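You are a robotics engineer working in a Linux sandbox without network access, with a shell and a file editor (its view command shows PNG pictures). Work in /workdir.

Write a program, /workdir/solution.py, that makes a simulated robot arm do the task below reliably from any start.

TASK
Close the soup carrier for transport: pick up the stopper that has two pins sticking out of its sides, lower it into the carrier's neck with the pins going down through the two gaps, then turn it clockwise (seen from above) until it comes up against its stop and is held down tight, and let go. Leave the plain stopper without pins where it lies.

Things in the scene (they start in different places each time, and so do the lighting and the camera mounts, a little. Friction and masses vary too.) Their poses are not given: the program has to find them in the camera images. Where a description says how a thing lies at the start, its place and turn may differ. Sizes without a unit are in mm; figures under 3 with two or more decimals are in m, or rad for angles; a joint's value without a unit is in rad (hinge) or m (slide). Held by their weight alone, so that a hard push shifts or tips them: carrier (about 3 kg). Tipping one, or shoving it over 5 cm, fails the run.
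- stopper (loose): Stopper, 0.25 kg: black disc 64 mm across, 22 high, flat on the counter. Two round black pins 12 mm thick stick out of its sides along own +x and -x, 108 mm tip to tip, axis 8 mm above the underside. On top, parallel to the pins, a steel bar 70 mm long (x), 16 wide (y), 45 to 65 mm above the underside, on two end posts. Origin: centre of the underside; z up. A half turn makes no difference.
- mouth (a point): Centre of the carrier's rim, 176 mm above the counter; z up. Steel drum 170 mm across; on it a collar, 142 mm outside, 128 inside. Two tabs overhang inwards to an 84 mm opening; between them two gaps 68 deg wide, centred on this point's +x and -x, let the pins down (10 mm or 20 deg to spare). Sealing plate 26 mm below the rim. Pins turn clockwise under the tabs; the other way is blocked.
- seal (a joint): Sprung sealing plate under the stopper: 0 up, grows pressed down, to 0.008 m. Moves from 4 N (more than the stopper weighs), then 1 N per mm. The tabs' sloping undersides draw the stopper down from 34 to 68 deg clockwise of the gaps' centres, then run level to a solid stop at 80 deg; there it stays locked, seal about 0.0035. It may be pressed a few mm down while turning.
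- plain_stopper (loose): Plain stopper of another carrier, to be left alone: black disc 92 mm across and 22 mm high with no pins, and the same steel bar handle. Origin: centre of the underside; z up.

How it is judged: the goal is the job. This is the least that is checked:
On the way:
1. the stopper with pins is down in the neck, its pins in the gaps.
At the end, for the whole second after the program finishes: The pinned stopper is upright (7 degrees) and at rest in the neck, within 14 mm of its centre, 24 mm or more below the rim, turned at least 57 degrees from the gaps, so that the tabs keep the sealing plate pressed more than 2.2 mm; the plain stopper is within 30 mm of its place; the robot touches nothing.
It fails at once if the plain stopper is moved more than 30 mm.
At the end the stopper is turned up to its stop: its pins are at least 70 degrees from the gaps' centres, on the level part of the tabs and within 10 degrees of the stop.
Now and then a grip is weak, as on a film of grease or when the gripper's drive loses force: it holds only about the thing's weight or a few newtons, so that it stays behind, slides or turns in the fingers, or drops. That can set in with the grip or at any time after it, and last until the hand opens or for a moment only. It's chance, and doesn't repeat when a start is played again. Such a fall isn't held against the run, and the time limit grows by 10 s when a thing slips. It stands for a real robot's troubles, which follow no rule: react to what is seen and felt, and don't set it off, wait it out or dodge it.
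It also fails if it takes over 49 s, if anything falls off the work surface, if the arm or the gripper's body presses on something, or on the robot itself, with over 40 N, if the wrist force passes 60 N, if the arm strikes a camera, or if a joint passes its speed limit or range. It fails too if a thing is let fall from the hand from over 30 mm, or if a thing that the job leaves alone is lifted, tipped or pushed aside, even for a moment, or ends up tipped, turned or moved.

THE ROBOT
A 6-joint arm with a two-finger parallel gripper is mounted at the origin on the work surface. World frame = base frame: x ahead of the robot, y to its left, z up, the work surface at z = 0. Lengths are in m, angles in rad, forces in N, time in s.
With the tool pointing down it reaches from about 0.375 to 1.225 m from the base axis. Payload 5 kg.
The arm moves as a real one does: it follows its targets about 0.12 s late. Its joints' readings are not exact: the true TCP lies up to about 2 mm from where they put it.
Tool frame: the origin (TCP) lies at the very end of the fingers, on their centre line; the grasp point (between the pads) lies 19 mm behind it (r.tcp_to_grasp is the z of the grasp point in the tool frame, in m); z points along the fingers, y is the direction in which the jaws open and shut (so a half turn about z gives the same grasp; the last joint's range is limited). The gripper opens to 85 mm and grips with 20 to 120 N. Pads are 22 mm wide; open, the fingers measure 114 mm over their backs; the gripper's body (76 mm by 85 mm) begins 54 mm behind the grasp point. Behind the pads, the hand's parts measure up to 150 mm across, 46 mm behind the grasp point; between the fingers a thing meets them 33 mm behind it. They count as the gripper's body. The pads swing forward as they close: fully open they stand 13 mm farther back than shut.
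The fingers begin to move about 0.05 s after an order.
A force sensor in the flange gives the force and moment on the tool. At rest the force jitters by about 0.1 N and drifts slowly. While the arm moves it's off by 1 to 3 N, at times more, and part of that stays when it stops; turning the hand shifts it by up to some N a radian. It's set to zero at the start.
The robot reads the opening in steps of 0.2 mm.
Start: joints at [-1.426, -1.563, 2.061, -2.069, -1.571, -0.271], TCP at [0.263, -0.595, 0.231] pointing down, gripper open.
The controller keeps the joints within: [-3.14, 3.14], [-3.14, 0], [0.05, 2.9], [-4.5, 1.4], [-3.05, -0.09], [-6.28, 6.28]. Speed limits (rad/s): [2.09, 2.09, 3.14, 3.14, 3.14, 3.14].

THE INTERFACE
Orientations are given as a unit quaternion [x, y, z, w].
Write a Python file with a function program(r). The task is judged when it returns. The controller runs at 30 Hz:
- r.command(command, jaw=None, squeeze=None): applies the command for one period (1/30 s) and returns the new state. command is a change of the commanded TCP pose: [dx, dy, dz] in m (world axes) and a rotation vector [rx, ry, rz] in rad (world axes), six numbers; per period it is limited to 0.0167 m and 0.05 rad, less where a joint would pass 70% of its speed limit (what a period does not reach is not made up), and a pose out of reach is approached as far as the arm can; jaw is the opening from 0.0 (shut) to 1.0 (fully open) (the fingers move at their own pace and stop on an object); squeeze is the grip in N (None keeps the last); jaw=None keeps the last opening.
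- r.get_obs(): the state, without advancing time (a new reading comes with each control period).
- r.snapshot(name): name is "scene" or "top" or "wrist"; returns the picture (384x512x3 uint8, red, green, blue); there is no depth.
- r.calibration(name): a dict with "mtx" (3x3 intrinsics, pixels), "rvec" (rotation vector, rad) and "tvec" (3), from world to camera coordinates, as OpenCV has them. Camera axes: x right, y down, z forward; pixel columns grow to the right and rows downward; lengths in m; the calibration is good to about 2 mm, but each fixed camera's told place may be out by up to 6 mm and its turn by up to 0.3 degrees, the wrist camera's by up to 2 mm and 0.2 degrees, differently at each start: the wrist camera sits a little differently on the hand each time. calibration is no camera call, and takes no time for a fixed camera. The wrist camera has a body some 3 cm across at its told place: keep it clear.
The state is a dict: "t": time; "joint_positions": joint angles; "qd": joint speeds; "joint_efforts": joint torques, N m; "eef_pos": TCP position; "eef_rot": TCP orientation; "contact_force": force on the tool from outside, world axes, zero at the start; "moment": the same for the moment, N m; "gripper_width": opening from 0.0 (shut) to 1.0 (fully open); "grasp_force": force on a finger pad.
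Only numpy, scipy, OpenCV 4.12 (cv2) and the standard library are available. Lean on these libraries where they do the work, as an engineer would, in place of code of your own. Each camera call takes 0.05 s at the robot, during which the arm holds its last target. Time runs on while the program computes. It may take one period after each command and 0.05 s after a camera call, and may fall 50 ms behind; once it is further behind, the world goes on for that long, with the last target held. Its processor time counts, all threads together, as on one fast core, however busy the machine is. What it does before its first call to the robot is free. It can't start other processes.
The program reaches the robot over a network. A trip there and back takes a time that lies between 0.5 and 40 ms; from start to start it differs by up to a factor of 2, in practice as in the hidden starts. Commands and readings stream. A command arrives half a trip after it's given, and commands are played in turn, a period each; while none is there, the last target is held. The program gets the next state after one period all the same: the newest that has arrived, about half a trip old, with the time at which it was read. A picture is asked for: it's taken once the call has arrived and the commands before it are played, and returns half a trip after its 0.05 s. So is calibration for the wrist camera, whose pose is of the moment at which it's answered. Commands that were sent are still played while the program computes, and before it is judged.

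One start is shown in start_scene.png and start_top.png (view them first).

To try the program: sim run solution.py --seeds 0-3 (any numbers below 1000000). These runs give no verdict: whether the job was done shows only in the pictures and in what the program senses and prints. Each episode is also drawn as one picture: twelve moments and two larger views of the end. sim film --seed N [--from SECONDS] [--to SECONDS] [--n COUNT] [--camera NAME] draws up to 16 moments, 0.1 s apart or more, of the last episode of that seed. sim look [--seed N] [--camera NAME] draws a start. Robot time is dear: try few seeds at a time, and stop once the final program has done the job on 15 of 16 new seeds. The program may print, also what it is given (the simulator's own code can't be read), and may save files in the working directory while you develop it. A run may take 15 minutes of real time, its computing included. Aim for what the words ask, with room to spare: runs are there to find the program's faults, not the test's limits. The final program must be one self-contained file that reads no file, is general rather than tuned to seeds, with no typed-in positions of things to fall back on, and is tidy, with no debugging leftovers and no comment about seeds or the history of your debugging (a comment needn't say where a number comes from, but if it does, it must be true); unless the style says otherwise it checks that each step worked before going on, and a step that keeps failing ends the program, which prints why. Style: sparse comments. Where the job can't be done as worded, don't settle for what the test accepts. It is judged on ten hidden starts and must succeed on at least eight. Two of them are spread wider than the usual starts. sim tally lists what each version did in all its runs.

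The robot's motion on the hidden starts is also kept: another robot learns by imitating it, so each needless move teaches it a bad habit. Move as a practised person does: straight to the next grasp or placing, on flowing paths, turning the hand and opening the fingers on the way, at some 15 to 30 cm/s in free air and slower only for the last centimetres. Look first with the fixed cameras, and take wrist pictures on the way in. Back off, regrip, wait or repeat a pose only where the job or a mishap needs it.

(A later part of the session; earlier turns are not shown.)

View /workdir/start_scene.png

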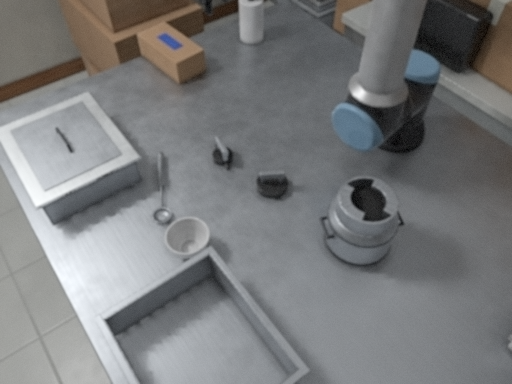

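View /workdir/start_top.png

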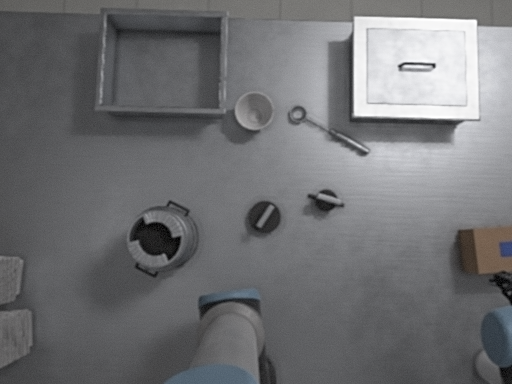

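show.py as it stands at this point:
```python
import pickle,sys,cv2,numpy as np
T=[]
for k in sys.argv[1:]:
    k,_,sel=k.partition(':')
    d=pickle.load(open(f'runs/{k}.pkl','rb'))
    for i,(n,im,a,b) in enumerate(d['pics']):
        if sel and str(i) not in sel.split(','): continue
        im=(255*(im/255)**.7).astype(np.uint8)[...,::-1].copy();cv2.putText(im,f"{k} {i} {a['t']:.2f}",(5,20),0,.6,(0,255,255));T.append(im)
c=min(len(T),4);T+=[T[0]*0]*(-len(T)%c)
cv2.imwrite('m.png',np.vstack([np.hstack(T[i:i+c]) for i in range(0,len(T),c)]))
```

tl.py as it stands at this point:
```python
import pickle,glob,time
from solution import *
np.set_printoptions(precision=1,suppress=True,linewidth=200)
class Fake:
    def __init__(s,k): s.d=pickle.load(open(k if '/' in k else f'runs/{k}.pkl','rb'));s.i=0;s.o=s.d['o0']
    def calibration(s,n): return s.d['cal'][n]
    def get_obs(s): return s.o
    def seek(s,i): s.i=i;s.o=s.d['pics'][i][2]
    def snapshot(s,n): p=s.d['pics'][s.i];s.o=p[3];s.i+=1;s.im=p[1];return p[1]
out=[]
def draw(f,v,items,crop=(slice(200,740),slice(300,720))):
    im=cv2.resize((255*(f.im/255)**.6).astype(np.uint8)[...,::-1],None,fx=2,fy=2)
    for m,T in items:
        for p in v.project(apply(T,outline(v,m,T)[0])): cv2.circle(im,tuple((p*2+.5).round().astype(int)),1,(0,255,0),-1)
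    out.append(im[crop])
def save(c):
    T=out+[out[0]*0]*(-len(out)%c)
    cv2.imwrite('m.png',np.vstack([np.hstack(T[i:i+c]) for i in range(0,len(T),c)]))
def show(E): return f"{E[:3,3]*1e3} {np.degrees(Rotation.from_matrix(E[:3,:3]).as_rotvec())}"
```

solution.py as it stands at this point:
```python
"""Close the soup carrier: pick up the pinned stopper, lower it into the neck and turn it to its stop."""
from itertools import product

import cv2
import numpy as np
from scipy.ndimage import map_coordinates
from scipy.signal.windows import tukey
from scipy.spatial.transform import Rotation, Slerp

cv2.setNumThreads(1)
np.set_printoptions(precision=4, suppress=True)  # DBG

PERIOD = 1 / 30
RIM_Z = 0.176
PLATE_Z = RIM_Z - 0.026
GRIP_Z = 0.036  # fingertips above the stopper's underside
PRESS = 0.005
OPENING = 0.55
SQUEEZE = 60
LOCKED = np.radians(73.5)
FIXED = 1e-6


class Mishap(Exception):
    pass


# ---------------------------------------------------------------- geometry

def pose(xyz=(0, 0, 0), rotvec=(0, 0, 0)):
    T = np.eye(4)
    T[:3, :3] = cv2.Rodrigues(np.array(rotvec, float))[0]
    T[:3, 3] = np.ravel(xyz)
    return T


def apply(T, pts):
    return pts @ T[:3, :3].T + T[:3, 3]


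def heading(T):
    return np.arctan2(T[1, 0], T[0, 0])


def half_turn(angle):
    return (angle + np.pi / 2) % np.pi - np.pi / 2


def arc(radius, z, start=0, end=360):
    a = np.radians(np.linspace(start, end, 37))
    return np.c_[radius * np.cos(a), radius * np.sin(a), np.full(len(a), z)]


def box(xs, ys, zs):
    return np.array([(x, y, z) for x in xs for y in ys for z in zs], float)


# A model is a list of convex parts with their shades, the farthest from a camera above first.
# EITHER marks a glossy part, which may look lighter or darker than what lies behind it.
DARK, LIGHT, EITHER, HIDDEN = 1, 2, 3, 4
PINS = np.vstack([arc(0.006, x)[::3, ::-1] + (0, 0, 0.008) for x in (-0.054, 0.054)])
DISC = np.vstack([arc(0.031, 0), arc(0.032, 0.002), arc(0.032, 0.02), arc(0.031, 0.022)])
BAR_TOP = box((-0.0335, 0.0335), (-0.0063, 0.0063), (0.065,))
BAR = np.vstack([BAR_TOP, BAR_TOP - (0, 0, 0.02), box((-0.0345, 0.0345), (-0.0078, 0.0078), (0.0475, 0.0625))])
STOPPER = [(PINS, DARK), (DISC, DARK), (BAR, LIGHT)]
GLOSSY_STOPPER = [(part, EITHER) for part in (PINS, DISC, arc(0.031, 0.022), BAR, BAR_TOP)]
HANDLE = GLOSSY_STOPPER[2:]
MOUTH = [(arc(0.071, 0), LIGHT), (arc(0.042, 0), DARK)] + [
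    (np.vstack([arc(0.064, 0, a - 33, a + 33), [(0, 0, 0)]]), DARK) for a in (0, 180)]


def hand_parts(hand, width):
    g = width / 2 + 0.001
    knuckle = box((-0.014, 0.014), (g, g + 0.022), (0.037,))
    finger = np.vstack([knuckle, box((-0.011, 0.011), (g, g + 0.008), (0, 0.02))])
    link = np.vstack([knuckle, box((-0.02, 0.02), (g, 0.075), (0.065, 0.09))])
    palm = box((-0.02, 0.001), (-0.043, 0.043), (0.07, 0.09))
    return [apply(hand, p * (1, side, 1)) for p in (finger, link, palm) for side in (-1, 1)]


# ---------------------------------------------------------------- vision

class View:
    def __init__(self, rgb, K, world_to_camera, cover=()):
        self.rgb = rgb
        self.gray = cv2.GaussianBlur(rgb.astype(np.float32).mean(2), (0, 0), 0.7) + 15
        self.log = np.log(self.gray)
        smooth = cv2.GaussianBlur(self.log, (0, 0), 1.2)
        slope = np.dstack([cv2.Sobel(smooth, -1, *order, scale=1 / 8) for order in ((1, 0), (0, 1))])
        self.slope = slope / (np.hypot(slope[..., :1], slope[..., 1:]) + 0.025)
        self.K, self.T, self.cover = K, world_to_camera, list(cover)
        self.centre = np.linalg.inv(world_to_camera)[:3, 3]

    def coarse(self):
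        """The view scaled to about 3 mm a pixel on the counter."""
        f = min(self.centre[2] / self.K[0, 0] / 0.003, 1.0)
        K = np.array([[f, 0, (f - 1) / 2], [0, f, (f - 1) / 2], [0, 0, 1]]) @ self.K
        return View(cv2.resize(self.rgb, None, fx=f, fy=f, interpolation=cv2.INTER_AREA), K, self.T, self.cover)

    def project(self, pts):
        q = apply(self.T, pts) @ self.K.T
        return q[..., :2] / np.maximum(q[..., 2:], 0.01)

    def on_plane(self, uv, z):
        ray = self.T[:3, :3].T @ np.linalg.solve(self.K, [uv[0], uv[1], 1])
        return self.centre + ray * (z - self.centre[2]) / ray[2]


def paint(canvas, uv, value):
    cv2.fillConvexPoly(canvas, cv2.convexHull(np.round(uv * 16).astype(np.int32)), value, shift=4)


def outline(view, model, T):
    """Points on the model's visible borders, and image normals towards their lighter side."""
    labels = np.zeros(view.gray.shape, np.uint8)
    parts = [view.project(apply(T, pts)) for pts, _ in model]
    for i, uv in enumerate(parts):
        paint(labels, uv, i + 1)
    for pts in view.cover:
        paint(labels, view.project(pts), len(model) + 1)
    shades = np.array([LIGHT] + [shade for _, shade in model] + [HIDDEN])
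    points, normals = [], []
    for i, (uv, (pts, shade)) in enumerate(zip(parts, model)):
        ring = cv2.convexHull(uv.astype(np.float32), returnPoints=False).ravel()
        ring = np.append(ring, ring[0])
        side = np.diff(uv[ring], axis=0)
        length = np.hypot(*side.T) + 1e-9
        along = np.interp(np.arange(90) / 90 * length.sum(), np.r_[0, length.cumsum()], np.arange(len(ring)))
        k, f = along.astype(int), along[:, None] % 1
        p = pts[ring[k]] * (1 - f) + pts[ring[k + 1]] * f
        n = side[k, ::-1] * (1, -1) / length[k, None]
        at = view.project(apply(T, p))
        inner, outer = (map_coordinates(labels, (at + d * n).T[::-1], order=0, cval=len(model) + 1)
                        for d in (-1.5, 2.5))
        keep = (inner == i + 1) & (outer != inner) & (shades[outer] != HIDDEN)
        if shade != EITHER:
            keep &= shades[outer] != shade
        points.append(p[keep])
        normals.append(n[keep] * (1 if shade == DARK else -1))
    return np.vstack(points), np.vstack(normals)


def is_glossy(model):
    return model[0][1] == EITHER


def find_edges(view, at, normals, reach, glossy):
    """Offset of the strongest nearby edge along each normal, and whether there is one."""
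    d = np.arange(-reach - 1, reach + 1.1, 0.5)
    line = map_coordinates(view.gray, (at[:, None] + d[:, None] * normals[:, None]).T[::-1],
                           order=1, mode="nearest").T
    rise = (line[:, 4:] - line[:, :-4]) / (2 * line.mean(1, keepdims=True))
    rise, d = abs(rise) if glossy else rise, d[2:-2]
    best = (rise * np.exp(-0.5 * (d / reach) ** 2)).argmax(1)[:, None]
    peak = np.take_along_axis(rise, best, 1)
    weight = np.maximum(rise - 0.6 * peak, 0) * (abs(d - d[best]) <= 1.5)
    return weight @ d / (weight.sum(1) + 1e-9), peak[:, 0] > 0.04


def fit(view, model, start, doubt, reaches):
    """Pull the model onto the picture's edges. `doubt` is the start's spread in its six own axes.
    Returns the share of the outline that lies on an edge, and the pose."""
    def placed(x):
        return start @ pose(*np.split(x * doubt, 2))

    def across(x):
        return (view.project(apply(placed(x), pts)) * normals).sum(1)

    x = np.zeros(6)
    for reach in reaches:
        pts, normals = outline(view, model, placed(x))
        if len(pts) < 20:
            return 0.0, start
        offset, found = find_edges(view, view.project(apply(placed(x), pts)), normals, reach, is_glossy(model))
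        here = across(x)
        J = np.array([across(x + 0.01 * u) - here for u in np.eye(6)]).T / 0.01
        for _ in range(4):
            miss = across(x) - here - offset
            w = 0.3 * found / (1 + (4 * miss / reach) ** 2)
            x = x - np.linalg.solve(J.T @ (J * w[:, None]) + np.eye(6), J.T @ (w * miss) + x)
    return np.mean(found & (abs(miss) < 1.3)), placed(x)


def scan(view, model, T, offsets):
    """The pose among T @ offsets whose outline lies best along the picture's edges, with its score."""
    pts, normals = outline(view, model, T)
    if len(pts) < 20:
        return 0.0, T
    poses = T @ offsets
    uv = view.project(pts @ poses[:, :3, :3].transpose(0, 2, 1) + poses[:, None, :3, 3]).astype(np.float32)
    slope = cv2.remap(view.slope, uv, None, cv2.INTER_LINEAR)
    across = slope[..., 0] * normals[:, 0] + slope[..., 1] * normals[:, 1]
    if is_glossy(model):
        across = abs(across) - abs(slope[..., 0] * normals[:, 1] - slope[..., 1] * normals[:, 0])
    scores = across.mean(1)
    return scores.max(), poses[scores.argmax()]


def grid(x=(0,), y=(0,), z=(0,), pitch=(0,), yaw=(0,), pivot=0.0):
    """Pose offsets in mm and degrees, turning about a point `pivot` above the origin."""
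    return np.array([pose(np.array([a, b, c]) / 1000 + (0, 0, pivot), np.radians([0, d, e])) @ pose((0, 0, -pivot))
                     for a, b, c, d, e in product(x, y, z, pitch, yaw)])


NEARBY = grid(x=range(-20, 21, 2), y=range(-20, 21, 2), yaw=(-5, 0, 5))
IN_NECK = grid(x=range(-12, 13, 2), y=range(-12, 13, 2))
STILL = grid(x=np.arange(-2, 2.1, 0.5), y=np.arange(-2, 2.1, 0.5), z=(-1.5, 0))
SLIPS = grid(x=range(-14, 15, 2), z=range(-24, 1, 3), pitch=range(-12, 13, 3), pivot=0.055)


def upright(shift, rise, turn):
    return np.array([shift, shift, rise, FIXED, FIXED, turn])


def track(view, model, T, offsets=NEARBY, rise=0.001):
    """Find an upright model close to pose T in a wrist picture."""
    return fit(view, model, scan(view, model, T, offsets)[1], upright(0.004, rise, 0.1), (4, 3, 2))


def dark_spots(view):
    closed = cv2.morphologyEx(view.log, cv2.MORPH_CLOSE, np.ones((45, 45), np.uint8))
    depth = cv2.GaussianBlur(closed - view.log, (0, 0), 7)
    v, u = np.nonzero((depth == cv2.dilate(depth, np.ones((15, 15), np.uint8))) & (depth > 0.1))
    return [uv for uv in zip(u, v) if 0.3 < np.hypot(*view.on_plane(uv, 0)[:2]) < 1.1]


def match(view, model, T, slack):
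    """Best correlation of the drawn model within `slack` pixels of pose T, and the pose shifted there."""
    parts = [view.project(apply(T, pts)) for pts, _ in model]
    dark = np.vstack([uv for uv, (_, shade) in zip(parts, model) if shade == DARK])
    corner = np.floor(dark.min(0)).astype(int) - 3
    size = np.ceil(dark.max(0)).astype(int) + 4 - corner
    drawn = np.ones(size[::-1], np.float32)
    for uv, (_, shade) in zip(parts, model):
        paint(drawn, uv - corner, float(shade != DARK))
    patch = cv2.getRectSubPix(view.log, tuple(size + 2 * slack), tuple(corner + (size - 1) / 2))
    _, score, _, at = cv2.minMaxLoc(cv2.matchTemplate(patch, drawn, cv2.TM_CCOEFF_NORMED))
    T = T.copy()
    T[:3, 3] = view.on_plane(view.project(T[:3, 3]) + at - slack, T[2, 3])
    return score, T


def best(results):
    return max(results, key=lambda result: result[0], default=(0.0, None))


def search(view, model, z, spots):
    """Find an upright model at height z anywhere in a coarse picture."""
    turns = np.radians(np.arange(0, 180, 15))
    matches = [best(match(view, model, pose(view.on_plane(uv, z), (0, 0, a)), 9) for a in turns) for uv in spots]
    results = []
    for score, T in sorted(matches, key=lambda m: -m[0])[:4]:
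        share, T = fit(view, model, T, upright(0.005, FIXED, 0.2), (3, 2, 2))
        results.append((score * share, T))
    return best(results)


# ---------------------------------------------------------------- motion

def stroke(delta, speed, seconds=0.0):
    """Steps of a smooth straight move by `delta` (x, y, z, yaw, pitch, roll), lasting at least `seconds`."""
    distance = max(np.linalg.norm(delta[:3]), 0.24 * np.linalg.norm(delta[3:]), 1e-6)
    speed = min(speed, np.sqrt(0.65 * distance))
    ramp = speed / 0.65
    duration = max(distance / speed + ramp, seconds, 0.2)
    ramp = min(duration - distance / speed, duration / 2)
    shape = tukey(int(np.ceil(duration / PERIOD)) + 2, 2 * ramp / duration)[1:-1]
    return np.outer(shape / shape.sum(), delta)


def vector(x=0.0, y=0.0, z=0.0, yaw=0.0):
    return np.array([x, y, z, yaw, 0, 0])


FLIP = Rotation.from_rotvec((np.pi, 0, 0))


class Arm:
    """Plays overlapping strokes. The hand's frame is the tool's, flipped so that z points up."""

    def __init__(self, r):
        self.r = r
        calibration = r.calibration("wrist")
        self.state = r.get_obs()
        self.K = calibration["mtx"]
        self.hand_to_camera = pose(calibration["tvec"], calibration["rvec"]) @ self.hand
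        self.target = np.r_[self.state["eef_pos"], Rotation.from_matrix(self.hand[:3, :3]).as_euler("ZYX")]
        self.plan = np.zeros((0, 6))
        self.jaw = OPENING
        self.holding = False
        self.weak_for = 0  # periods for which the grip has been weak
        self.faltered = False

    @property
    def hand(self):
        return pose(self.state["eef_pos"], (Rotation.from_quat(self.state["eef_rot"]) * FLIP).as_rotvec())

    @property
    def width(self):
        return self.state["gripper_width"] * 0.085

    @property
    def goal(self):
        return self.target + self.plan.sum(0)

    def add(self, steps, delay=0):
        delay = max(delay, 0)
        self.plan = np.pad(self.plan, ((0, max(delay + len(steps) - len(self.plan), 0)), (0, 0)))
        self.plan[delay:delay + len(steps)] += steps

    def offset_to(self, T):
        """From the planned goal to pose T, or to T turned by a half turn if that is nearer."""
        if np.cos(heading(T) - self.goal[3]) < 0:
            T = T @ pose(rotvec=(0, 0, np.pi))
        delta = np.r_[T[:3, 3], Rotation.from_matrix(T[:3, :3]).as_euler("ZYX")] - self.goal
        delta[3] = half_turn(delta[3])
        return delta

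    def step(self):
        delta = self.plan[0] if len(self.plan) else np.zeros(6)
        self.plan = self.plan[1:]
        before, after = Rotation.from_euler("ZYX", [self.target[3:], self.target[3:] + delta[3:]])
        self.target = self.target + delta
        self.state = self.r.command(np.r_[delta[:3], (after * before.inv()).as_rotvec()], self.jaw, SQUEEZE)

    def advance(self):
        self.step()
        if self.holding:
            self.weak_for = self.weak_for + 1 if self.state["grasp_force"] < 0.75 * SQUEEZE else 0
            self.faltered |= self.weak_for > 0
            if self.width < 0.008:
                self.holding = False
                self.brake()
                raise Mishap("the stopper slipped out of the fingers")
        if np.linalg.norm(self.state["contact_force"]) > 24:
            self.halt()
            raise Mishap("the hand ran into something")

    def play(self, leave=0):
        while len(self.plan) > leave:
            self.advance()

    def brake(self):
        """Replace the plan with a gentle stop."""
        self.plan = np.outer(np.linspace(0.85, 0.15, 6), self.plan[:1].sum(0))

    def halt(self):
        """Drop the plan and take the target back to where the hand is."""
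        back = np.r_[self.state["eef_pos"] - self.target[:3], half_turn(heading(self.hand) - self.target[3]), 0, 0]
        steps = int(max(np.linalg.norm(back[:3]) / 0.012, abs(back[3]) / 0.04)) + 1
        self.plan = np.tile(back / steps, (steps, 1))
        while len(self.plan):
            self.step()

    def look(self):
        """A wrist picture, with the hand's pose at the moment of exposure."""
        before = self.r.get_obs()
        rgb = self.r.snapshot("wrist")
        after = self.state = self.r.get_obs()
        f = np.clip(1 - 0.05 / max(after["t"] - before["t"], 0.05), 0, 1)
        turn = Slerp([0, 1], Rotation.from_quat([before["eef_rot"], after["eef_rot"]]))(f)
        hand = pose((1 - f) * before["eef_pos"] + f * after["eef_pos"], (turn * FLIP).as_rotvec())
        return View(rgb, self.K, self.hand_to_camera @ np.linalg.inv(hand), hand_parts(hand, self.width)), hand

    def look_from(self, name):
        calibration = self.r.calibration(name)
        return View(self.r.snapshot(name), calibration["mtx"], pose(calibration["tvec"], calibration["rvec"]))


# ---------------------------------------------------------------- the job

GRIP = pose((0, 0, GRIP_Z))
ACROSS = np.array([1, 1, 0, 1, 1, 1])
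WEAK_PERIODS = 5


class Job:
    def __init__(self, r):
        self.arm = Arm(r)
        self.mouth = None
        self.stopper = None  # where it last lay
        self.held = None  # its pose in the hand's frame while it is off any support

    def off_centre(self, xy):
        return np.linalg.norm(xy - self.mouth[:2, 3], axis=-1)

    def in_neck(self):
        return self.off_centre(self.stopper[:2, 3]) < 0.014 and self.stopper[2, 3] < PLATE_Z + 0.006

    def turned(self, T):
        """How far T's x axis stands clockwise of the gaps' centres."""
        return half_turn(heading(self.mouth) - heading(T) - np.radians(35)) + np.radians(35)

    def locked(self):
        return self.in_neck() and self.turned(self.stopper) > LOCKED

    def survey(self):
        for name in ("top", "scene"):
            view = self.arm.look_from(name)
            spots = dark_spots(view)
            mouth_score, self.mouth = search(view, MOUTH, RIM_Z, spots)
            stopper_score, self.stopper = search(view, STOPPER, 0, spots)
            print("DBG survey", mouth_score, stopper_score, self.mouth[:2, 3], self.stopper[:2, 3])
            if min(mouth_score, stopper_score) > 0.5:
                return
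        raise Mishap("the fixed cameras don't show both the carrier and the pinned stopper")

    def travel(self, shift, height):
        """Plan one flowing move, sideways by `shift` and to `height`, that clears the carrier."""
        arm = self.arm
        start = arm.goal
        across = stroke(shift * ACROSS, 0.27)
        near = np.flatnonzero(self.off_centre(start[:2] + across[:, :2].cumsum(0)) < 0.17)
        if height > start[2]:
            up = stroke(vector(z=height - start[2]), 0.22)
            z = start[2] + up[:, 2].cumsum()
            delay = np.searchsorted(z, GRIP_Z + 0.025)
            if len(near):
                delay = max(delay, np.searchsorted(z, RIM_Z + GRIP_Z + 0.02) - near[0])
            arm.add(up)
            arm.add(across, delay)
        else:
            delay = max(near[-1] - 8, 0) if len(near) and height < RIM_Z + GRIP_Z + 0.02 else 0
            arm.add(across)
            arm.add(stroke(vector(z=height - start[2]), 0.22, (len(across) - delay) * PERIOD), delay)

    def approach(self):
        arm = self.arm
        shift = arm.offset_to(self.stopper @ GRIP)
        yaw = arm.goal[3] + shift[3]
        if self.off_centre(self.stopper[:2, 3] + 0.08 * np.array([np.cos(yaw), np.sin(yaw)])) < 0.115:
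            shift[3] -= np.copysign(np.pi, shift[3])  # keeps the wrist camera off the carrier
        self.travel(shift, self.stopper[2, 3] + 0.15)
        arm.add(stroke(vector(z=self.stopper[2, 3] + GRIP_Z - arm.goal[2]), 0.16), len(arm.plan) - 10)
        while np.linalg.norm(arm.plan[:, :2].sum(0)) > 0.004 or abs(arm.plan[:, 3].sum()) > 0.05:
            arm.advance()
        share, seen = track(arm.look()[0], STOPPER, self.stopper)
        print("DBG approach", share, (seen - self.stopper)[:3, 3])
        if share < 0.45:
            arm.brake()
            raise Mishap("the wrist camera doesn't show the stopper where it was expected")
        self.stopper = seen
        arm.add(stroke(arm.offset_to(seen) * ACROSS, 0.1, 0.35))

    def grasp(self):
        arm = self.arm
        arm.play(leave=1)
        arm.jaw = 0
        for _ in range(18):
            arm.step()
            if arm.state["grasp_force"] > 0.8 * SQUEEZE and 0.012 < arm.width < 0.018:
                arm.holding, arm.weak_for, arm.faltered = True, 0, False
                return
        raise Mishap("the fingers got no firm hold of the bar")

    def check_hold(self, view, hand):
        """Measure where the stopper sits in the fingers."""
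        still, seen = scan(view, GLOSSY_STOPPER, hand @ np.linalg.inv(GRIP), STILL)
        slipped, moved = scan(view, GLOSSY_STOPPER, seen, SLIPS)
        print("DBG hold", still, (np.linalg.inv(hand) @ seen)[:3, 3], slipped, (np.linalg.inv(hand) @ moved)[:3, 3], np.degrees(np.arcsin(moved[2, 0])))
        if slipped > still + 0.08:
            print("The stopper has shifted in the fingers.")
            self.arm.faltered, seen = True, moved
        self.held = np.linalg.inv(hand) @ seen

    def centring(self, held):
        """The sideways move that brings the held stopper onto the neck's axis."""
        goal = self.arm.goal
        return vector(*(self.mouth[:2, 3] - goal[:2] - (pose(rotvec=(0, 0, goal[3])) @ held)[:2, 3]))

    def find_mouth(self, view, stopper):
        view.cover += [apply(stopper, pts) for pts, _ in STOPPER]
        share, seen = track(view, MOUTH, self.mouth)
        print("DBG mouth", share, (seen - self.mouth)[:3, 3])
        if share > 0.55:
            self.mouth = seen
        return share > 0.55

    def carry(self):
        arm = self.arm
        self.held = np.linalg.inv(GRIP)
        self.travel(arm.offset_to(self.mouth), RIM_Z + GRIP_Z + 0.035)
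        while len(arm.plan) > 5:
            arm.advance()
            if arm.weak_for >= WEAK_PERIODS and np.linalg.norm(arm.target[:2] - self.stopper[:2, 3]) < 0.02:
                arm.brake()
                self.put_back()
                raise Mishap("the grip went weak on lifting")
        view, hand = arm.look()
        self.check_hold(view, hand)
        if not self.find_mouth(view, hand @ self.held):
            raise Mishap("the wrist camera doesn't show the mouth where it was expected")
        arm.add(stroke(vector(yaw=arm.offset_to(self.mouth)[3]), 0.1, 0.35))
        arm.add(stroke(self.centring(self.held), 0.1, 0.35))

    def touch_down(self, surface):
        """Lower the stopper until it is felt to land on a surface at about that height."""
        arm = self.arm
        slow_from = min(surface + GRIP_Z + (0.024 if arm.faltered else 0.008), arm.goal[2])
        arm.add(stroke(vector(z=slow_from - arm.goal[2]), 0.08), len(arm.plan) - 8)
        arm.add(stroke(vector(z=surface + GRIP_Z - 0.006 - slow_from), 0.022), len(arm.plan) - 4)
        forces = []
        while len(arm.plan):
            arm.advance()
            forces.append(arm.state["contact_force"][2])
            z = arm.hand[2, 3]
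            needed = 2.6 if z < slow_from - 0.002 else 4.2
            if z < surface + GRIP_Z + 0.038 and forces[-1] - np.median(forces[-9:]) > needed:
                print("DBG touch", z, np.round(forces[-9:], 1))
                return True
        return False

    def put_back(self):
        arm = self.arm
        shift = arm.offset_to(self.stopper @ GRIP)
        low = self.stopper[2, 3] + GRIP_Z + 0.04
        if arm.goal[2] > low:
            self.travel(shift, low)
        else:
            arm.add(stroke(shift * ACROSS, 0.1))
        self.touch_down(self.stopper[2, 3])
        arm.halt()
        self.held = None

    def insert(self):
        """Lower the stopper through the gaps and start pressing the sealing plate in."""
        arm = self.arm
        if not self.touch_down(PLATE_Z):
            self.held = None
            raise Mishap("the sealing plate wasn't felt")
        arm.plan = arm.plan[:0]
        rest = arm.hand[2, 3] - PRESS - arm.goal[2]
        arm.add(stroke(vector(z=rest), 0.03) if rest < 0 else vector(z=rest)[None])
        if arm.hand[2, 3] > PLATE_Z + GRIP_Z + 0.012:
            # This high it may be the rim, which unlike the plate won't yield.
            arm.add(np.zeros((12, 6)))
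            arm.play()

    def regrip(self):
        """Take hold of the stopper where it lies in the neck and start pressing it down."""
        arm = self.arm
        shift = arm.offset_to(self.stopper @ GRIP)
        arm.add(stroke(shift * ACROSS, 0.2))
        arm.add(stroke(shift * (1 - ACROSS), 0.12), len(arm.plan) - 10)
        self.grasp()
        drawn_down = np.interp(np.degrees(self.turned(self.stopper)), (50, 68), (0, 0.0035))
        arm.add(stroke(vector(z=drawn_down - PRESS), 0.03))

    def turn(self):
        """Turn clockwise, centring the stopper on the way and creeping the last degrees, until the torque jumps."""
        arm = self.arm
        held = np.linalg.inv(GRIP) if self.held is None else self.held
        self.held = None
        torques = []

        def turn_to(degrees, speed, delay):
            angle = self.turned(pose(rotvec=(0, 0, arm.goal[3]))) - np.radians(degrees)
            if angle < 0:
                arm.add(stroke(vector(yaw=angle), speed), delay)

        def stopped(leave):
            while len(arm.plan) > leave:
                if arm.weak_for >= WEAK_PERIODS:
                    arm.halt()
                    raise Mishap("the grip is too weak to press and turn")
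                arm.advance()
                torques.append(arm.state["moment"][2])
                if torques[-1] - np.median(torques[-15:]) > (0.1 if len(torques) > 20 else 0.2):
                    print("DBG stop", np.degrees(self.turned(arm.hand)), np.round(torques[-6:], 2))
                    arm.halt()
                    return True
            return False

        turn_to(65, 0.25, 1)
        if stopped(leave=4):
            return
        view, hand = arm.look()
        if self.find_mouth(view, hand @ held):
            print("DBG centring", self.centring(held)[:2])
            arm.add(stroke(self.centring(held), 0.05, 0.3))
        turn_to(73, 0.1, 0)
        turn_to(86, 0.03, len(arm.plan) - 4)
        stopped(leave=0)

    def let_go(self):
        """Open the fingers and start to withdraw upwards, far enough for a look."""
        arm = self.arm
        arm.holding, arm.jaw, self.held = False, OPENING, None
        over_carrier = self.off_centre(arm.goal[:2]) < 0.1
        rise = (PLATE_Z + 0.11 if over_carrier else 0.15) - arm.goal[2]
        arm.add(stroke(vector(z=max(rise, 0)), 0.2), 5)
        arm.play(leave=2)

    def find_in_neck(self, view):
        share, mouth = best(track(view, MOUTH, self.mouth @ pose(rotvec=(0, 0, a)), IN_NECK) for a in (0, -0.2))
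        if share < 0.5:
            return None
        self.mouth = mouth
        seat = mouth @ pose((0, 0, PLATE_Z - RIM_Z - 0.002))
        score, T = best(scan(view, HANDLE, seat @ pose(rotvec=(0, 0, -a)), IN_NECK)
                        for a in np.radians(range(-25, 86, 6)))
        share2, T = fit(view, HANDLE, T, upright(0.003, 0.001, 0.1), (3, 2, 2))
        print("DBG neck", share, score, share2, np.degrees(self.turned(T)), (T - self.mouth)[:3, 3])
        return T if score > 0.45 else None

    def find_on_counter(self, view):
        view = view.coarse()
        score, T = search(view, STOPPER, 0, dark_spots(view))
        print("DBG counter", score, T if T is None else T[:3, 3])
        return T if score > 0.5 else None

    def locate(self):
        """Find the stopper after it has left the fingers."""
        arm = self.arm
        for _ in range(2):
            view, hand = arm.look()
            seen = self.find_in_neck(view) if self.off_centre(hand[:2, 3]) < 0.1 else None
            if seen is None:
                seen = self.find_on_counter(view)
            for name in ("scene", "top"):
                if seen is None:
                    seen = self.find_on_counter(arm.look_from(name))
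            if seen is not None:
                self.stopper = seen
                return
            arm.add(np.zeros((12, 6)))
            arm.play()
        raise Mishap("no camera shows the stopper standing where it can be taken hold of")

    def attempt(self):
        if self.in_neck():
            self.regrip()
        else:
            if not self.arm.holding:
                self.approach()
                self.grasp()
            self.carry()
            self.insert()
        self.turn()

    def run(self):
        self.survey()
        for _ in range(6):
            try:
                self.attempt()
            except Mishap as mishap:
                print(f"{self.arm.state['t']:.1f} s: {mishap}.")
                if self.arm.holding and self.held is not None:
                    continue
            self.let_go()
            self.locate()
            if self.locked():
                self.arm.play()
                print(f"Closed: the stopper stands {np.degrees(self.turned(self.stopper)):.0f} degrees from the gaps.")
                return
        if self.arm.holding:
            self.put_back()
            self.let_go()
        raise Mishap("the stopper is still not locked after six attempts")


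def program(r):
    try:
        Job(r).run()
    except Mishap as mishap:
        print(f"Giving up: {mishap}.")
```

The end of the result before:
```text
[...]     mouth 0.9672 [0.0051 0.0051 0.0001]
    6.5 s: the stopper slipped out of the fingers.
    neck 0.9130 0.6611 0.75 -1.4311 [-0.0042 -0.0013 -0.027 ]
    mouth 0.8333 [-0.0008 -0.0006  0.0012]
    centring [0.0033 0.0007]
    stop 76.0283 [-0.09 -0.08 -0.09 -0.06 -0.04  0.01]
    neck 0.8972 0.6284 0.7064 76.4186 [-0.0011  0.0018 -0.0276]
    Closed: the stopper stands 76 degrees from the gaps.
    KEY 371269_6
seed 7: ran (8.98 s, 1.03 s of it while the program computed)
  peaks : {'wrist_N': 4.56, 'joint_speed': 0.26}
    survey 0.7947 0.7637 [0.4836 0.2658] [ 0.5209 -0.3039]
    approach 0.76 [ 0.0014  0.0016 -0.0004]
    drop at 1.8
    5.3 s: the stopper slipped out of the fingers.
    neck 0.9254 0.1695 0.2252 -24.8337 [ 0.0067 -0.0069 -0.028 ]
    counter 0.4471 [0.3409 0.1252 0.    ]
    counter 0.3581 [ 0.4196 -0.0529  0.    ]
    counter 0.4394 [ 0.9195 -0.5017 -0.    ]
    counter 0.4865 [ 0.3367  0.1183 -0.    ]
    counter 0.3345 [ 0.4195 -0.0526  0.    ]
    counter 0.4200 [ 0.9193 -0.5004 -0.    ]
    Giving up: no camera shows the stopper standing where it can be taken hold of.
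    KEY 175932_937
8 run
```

```bash
cd /workdir; python3 show.py 246384_301:2,3,4,5 31787_896:5,6 126032_699:5,6 131785_319:5,6 183607_712:6,7 175932_937:5,6 366905_93:2,5
```

View /workdir/m.png

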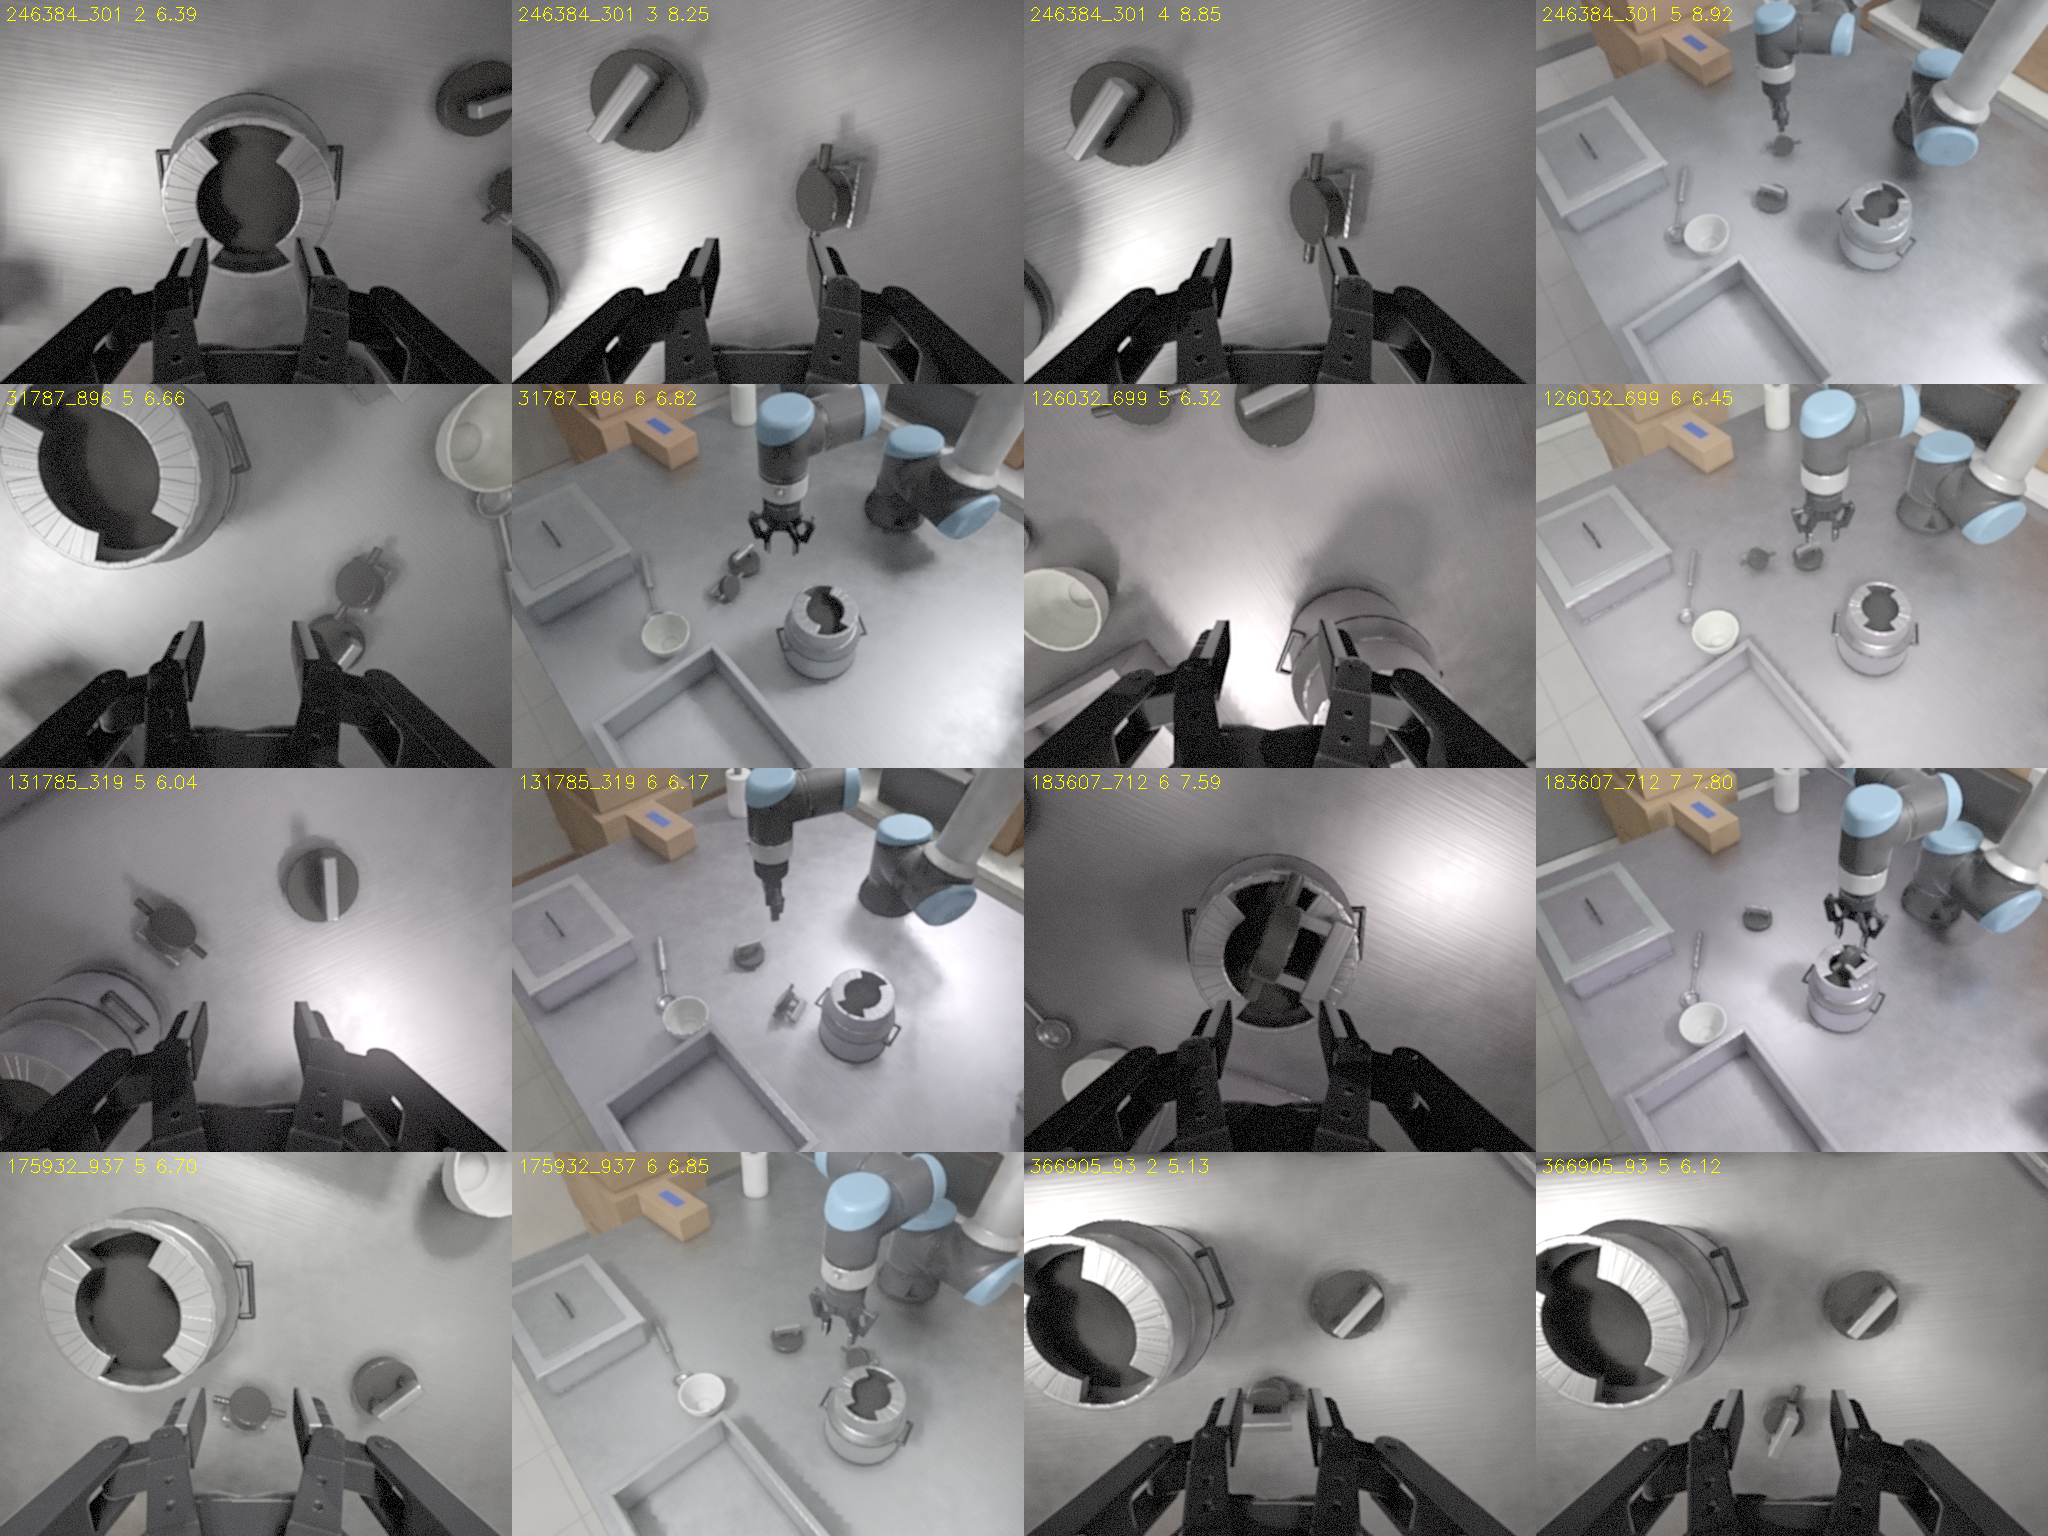

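```bash
cd /workdir; python3 - <<'E'
s=open('solution.py').read()
def rep(a,b):
    global s
    assert a in s,a
    s=s.replace(a,b)
rep("for part in (PINS, DISC, arc(0.031, 0.022), BAR, BAR_TOP)]\nHANDLE = GLOSSY_STOPPER[2:]","for part in (arc(0.031, 0), PINS, DISC, arc(0.031, 0.022), BAR, BAR_TOP)]\nHANDLE = GLOSSY_STOPPER[3:]\nPLAIN = [(DISC * (92 / 64, 92 / 64, 1), DARK), (BAR, LIGHT)]")
rep('''def hand_parts(''','''def turns(rest, span):
    return [pose(rotvec=(0, 0, a)) @ rest for a in np.radians(range(0, span, 15))]


STANDING = turns(pose(), 180)
TIPPED = turns(pose((0, -0.005, 0.038), np.radians([119, 0, 0])), 360)  # on the disc's edge and the bar


def hand_parts(''')
rep('''def outline(''','''def far_to_near(view, model, T):
    return model if (view.centre - T[:3, 3]) @ T[:3, 2] > 0.011 else model[::-1]


def outline(''')
rep('''    labels = np.zeros(view''','''    model = far_to_near(view, model, T)
    labels = np.zeros(view''')
rep('''shifted there."""
''','''shifted there."""
    model = far_to_near(view, model, T)
''')
a=s.index("def search(");b=s.index("# ---------------------------------------------------------------- motion")
s=s[:a]+'''def search(view, model, rests, spots):
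    """Find the model, lying in one of the poses `rests`, at one of the spots of a coarse picture."""
    matches = [best(match(view, model, pose(view.on_plane(uv, T[2, 3]) * (1, 1, 0)) @ T, 9) for T in rests)
               for uv in spots]
    results = []
    for score, T in sorted(matches, key=lambda m: -m[0])[:4]:
        share, T = fit(view, model, T, upright(0.005, FIXED, 0.2), (3, 2, 2))
        results.append((score * share, T))
    return best(results)


'''+s[b:]
# perturb about world axes
rep("return start @ pose(*np.split(x * doubt, 2))","return pose(start[:3, 3]) @ pose(*np.split(x * doubt, 2)) @ pose(-start[:3, 3]) @ start")
rep("in its six own axes","along and about the world's axes")
rep("search(view, MOUTH, RIM_Z, spots)","search(view, MOUTH, turns(pose((0, 0, RIM_Z)), 180), spots)")
rep("search(view, STOPPER, 0, spots)","search(view, STOPPER, STANDING, spots)")
open('solution.py','w').write(s)
E
cat > t7.py <<'E'
from tl import *
G=grid(x=range(-30,31,3),y=range(-30,31,3))
def identify(view,xy):
    res=[]
    for rests in (STANDING,TIPPED):
        c=[]
        for R in rests:
            T=pose((*xy,0))@R
            c.append(scan(view,STOPPER,T,np.linalg.inv(R)@G@R))
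        for sc,T in sorted(c,key=lambda m:-m[0])[:4]:
            q,T=fit(view,STOPPER,T,upright(.004,.001,.15),(4,3,2))
            g=scan(view,GLOSSY_STOPPER,T,pose()[None])[0];sg=scan(view,STOPPER,T,pose()[None])[0]
            res.append((g+sg,T,g,sg,q))
    return sorted(res,key=lambda m:-m[0])
for k,sel in [('246384_301',(2,3,4,5)),('31787_896',(5,6,7)),('126032_699',(5,6,7,8)),('131785_319',(5,6,7)),('175932_937',(5,6,7)),('366905_93',(2,5,6))]:
    f=Fake(k);j=Job(f);j.survey();a=j.arm
    f.seek(0);v=a.look_from('top');P=search(v,PLAIN,STANDING,dark_spots(v))[1]
    for i in sel:
        f.seek(i);n=f.d['pics'][i][0];v=a.look()[0] if n=='wrist' else a.look_from(n);t=time.process_time()
        c=v.coarse();sp=[u for u in dark_spots(c) if np.linalg.norm(c.on_plane(u,.02)[:2]-j.mouth[:2,3])<.7 and np.linalg.norm(c.on_plane(u,.02)[:2]-P[:2,3])>.04]
        sc,T=search(c,STOPPER,STANDING+TIPPED,sp)
        print(k,i,n,len(sp),f'{sc:.2f}',T[:3,3]*1e3,round(time.process_time()-t,2))
        if n=='wrist' and sc>.4:
            t=time.process_time();r=identify(v,T[:2,3])
            for x in r[:5]: print('    ',np.round(x[2:],2)*100,x[1][:3,3]*1e3,x[1][:3,2])
            print('    ',time.process_time()-t)
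            u=(v.project(r[0][1][:3,3])*2).astype(int).clip(150,[874,618]);draw(f,v,[(GLOSSY_STOPPER,r[0][1])],(slice(u[1]-150,u[1]+150),slice(u[0]-150,u[0]+150)))
save(5)
E
python3 t7.py | grep -v survey
```

View /workdir/m.png

```text
246384_301 2 wrist 10 0.71 [ 444.2 -144.3   38. ] 0.29
     [41. 71. 86.] [ 444.4 -145.5   38. ] [-0.4 -0.8 -0.5]
     [33. 71. 80.] [ 437.  -171.     0.2] [-0. -0.  1.]
     [39. 54. 71.] [ 437.7 -144.5   38.1] [ 0.3 -0.8 -0.5]
     [32. 59. 54.] [ 434.8 -154.6    0. ] [-0. -0.  1.]
     [25. 62. 75.] [ 436.1 -171.5    0. ] [ 0. -0.  1.]
     0.22343170899999976
246384_301 3 wrist 6 0.39 [456.5 137.8  38. ] 0.2
246384_301 4 wrist 7 0.26 [ 423.6 -207.2   38. ] 0.19
246384_301 5 scene 13 0.69 [ 401.2 -185.9   38. ] 0.35
31787_896 5 wrist 11 0.35 [ 766.7 -162.6   38. ] 0.27
31787_896 6 scene 12 0.44 [ 939.4 -263.6   38. ] 0.33
31787_896 7 top 24 0.74 [577.4 -54.3  38. ] 0.67
126032_699 5 wrist 10 0.51 [ 542.  -158.8   38. ] 0.28
     [48. 57. 82.] [ 542.7 -158.9   37.9] [-0.2 -0.8 -0.5]
     [26. 47. 46.] [ 545.5 -156.6   38. ] [-0.4 -0.8 -0.5]
     [27. 43. 55.] [ 538.2 -158.9   38. ] [-0.  -0.9 -0.5]
     [19. 42. 51.] [ 548.1 -181.3   -0.1] [-0.  0.  1.]
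     [ 6. 42. 36.] [ 531.  -166.7   38. ] [ 0.8 -0.4 -0.5]
     0.2534133050000005
126032_699 6 scene 12 0.79 [ 542.8 -154.6   38. ] 0.34
126032_699 7 wrist 7 0.49 [ 529.5 -181.6   38. ] 0.2
     [34. 57. 65.] [ 538.6 -157.6   37.8] [-0.2 -0.8 -0.5]
     [13. 45. 45.] [ 532.  -183.6   38.1] [ 0.   0.9 -0.5]
     [14. 42. 43.] [ 535.2 -179.4   37.9] [ 0.2  0.8 -0.5]
     [15. 40. 38.] [ 531.  -160.1   38.1] [ 0.2 -0.9 -0.5]
     [15. 40. 43.] [ 520.9 -198.8    0.1] [ 0. -0.  1.]
     0.292039084999999
126032_699 8 wrist 8 0.29 [ 518.2 -173.6   38. ] 0.23
131785_319 5 wrist 11 0.67 [535.6  86.5  38. ] 0.34
     [39. 65. 64.] [537.   86.3  37.9] [-0.3  0.8 -0.5]
     [36. 61. 66.] [537.   85.5  38. ] [-0.3  0.8 -0.5]
     [26. 46. 58.] [531.9 103.1   0.1] [-0. -0.  1.]
     [25. 41. 59.] [534.1  84.7  37.9] [-0.   0.9 -0.5]
     [15. 46. 46.] [531.2  85.4  37.9] [ 0.2  0.9 -0.5]
     0.3060793280000009
131785_319 6 scene 13 0.48 [ 871.8 -270.    38. ] 0.39
131785_319 7 top 17 0.40 [484.3 213.1  38. ] 0.51
175932_937 5 wrist 13 0.74 [362.9 125.9  38. ] 0.38
     [40. 65. 87.] [362.3 126.   37.8] [-0.9 -0.1 -0.5]
     [29. 51. 62.] [361.3 128.   37.8] [-0.8 -0.3 -0.5]
     [16. 51. 57.] [358.3 134.2  37.9] [-0.4 -0.8 -0.5]
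     [18. 47. 54.] [361.6 130.9  37.9] [-0.7 -0.5 -0.5]
     [15. 50. 42.] [337.  121.4   0.2] [-0.  0.  1.]
     0.2913289609999996
175932_937 6 scene 7 0.48 [981.1 104.8  38. ] 0.24
175932_937 7 top 21 0.35 [746.4 -25.8  38. ] 0.61
366905_93 2 wrist 10 0.40 [425.5  13.6  38. ] 0.28
     [25. 58. 62.] [431.2  20.5  38.1] [-0.9  0.  -0.5]
     [22. 55. 61.] [430.6  18.   38.1] [-0.9  0.1 -0.5]
     [23. 47. 55.] [431.   25.1  38.1] [-0.9 -0.2 -0.5]
     [14. 49. 52.] [404.7   6.1  -0.1] [0. 0. 1.]
     [18. 42. 49.] [407.8  11.7  -0. ] [-0.  0.  1.]
     0.2666548510000002
366905_93 5 wrist 11 0.71 [379.7  30.3  -0. ] 0.3
     [43. 72. 83.] [379.4  30.2  -0.2] [-0.  0.  1.]
     [43. 71. 83.] [379.2  29.9  -0.1] [-0.  0.  1.]
     [40. 71. 72.] [379.2  30.5  -0.2] [0. 0. 1.]
     [21. 59. 66.] [396.8  37.9  38.1] [-0.5 -0.7 -0.5]
     [21. 57. 60.] [398.9  36.5  38.2] [-0.5 -0.7 -0.5]
     0.27684908700000044
366905_93 6 wrist 8 0.60 [377.1  33.1  -0. ] 0.25
     [53. 71. 79.] [378.2  32.2  -0.5] [0. 0. 1.]
     [40. 69. 73.] [373.6  34.5  -0.2] [-0.  0.  1.]
     [39. 65. 54.] [374.4  34.6  -0.2] [0. 0. 1.]
     [21. 54. 41.] [389.2  39.1  38.1] [-0.6 -0.7 -0.5]
     [22. 41. 38.] [379.7  19.3  38.1] [ 0.4  0.8 -0.5]
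     0.3097126449999976
```

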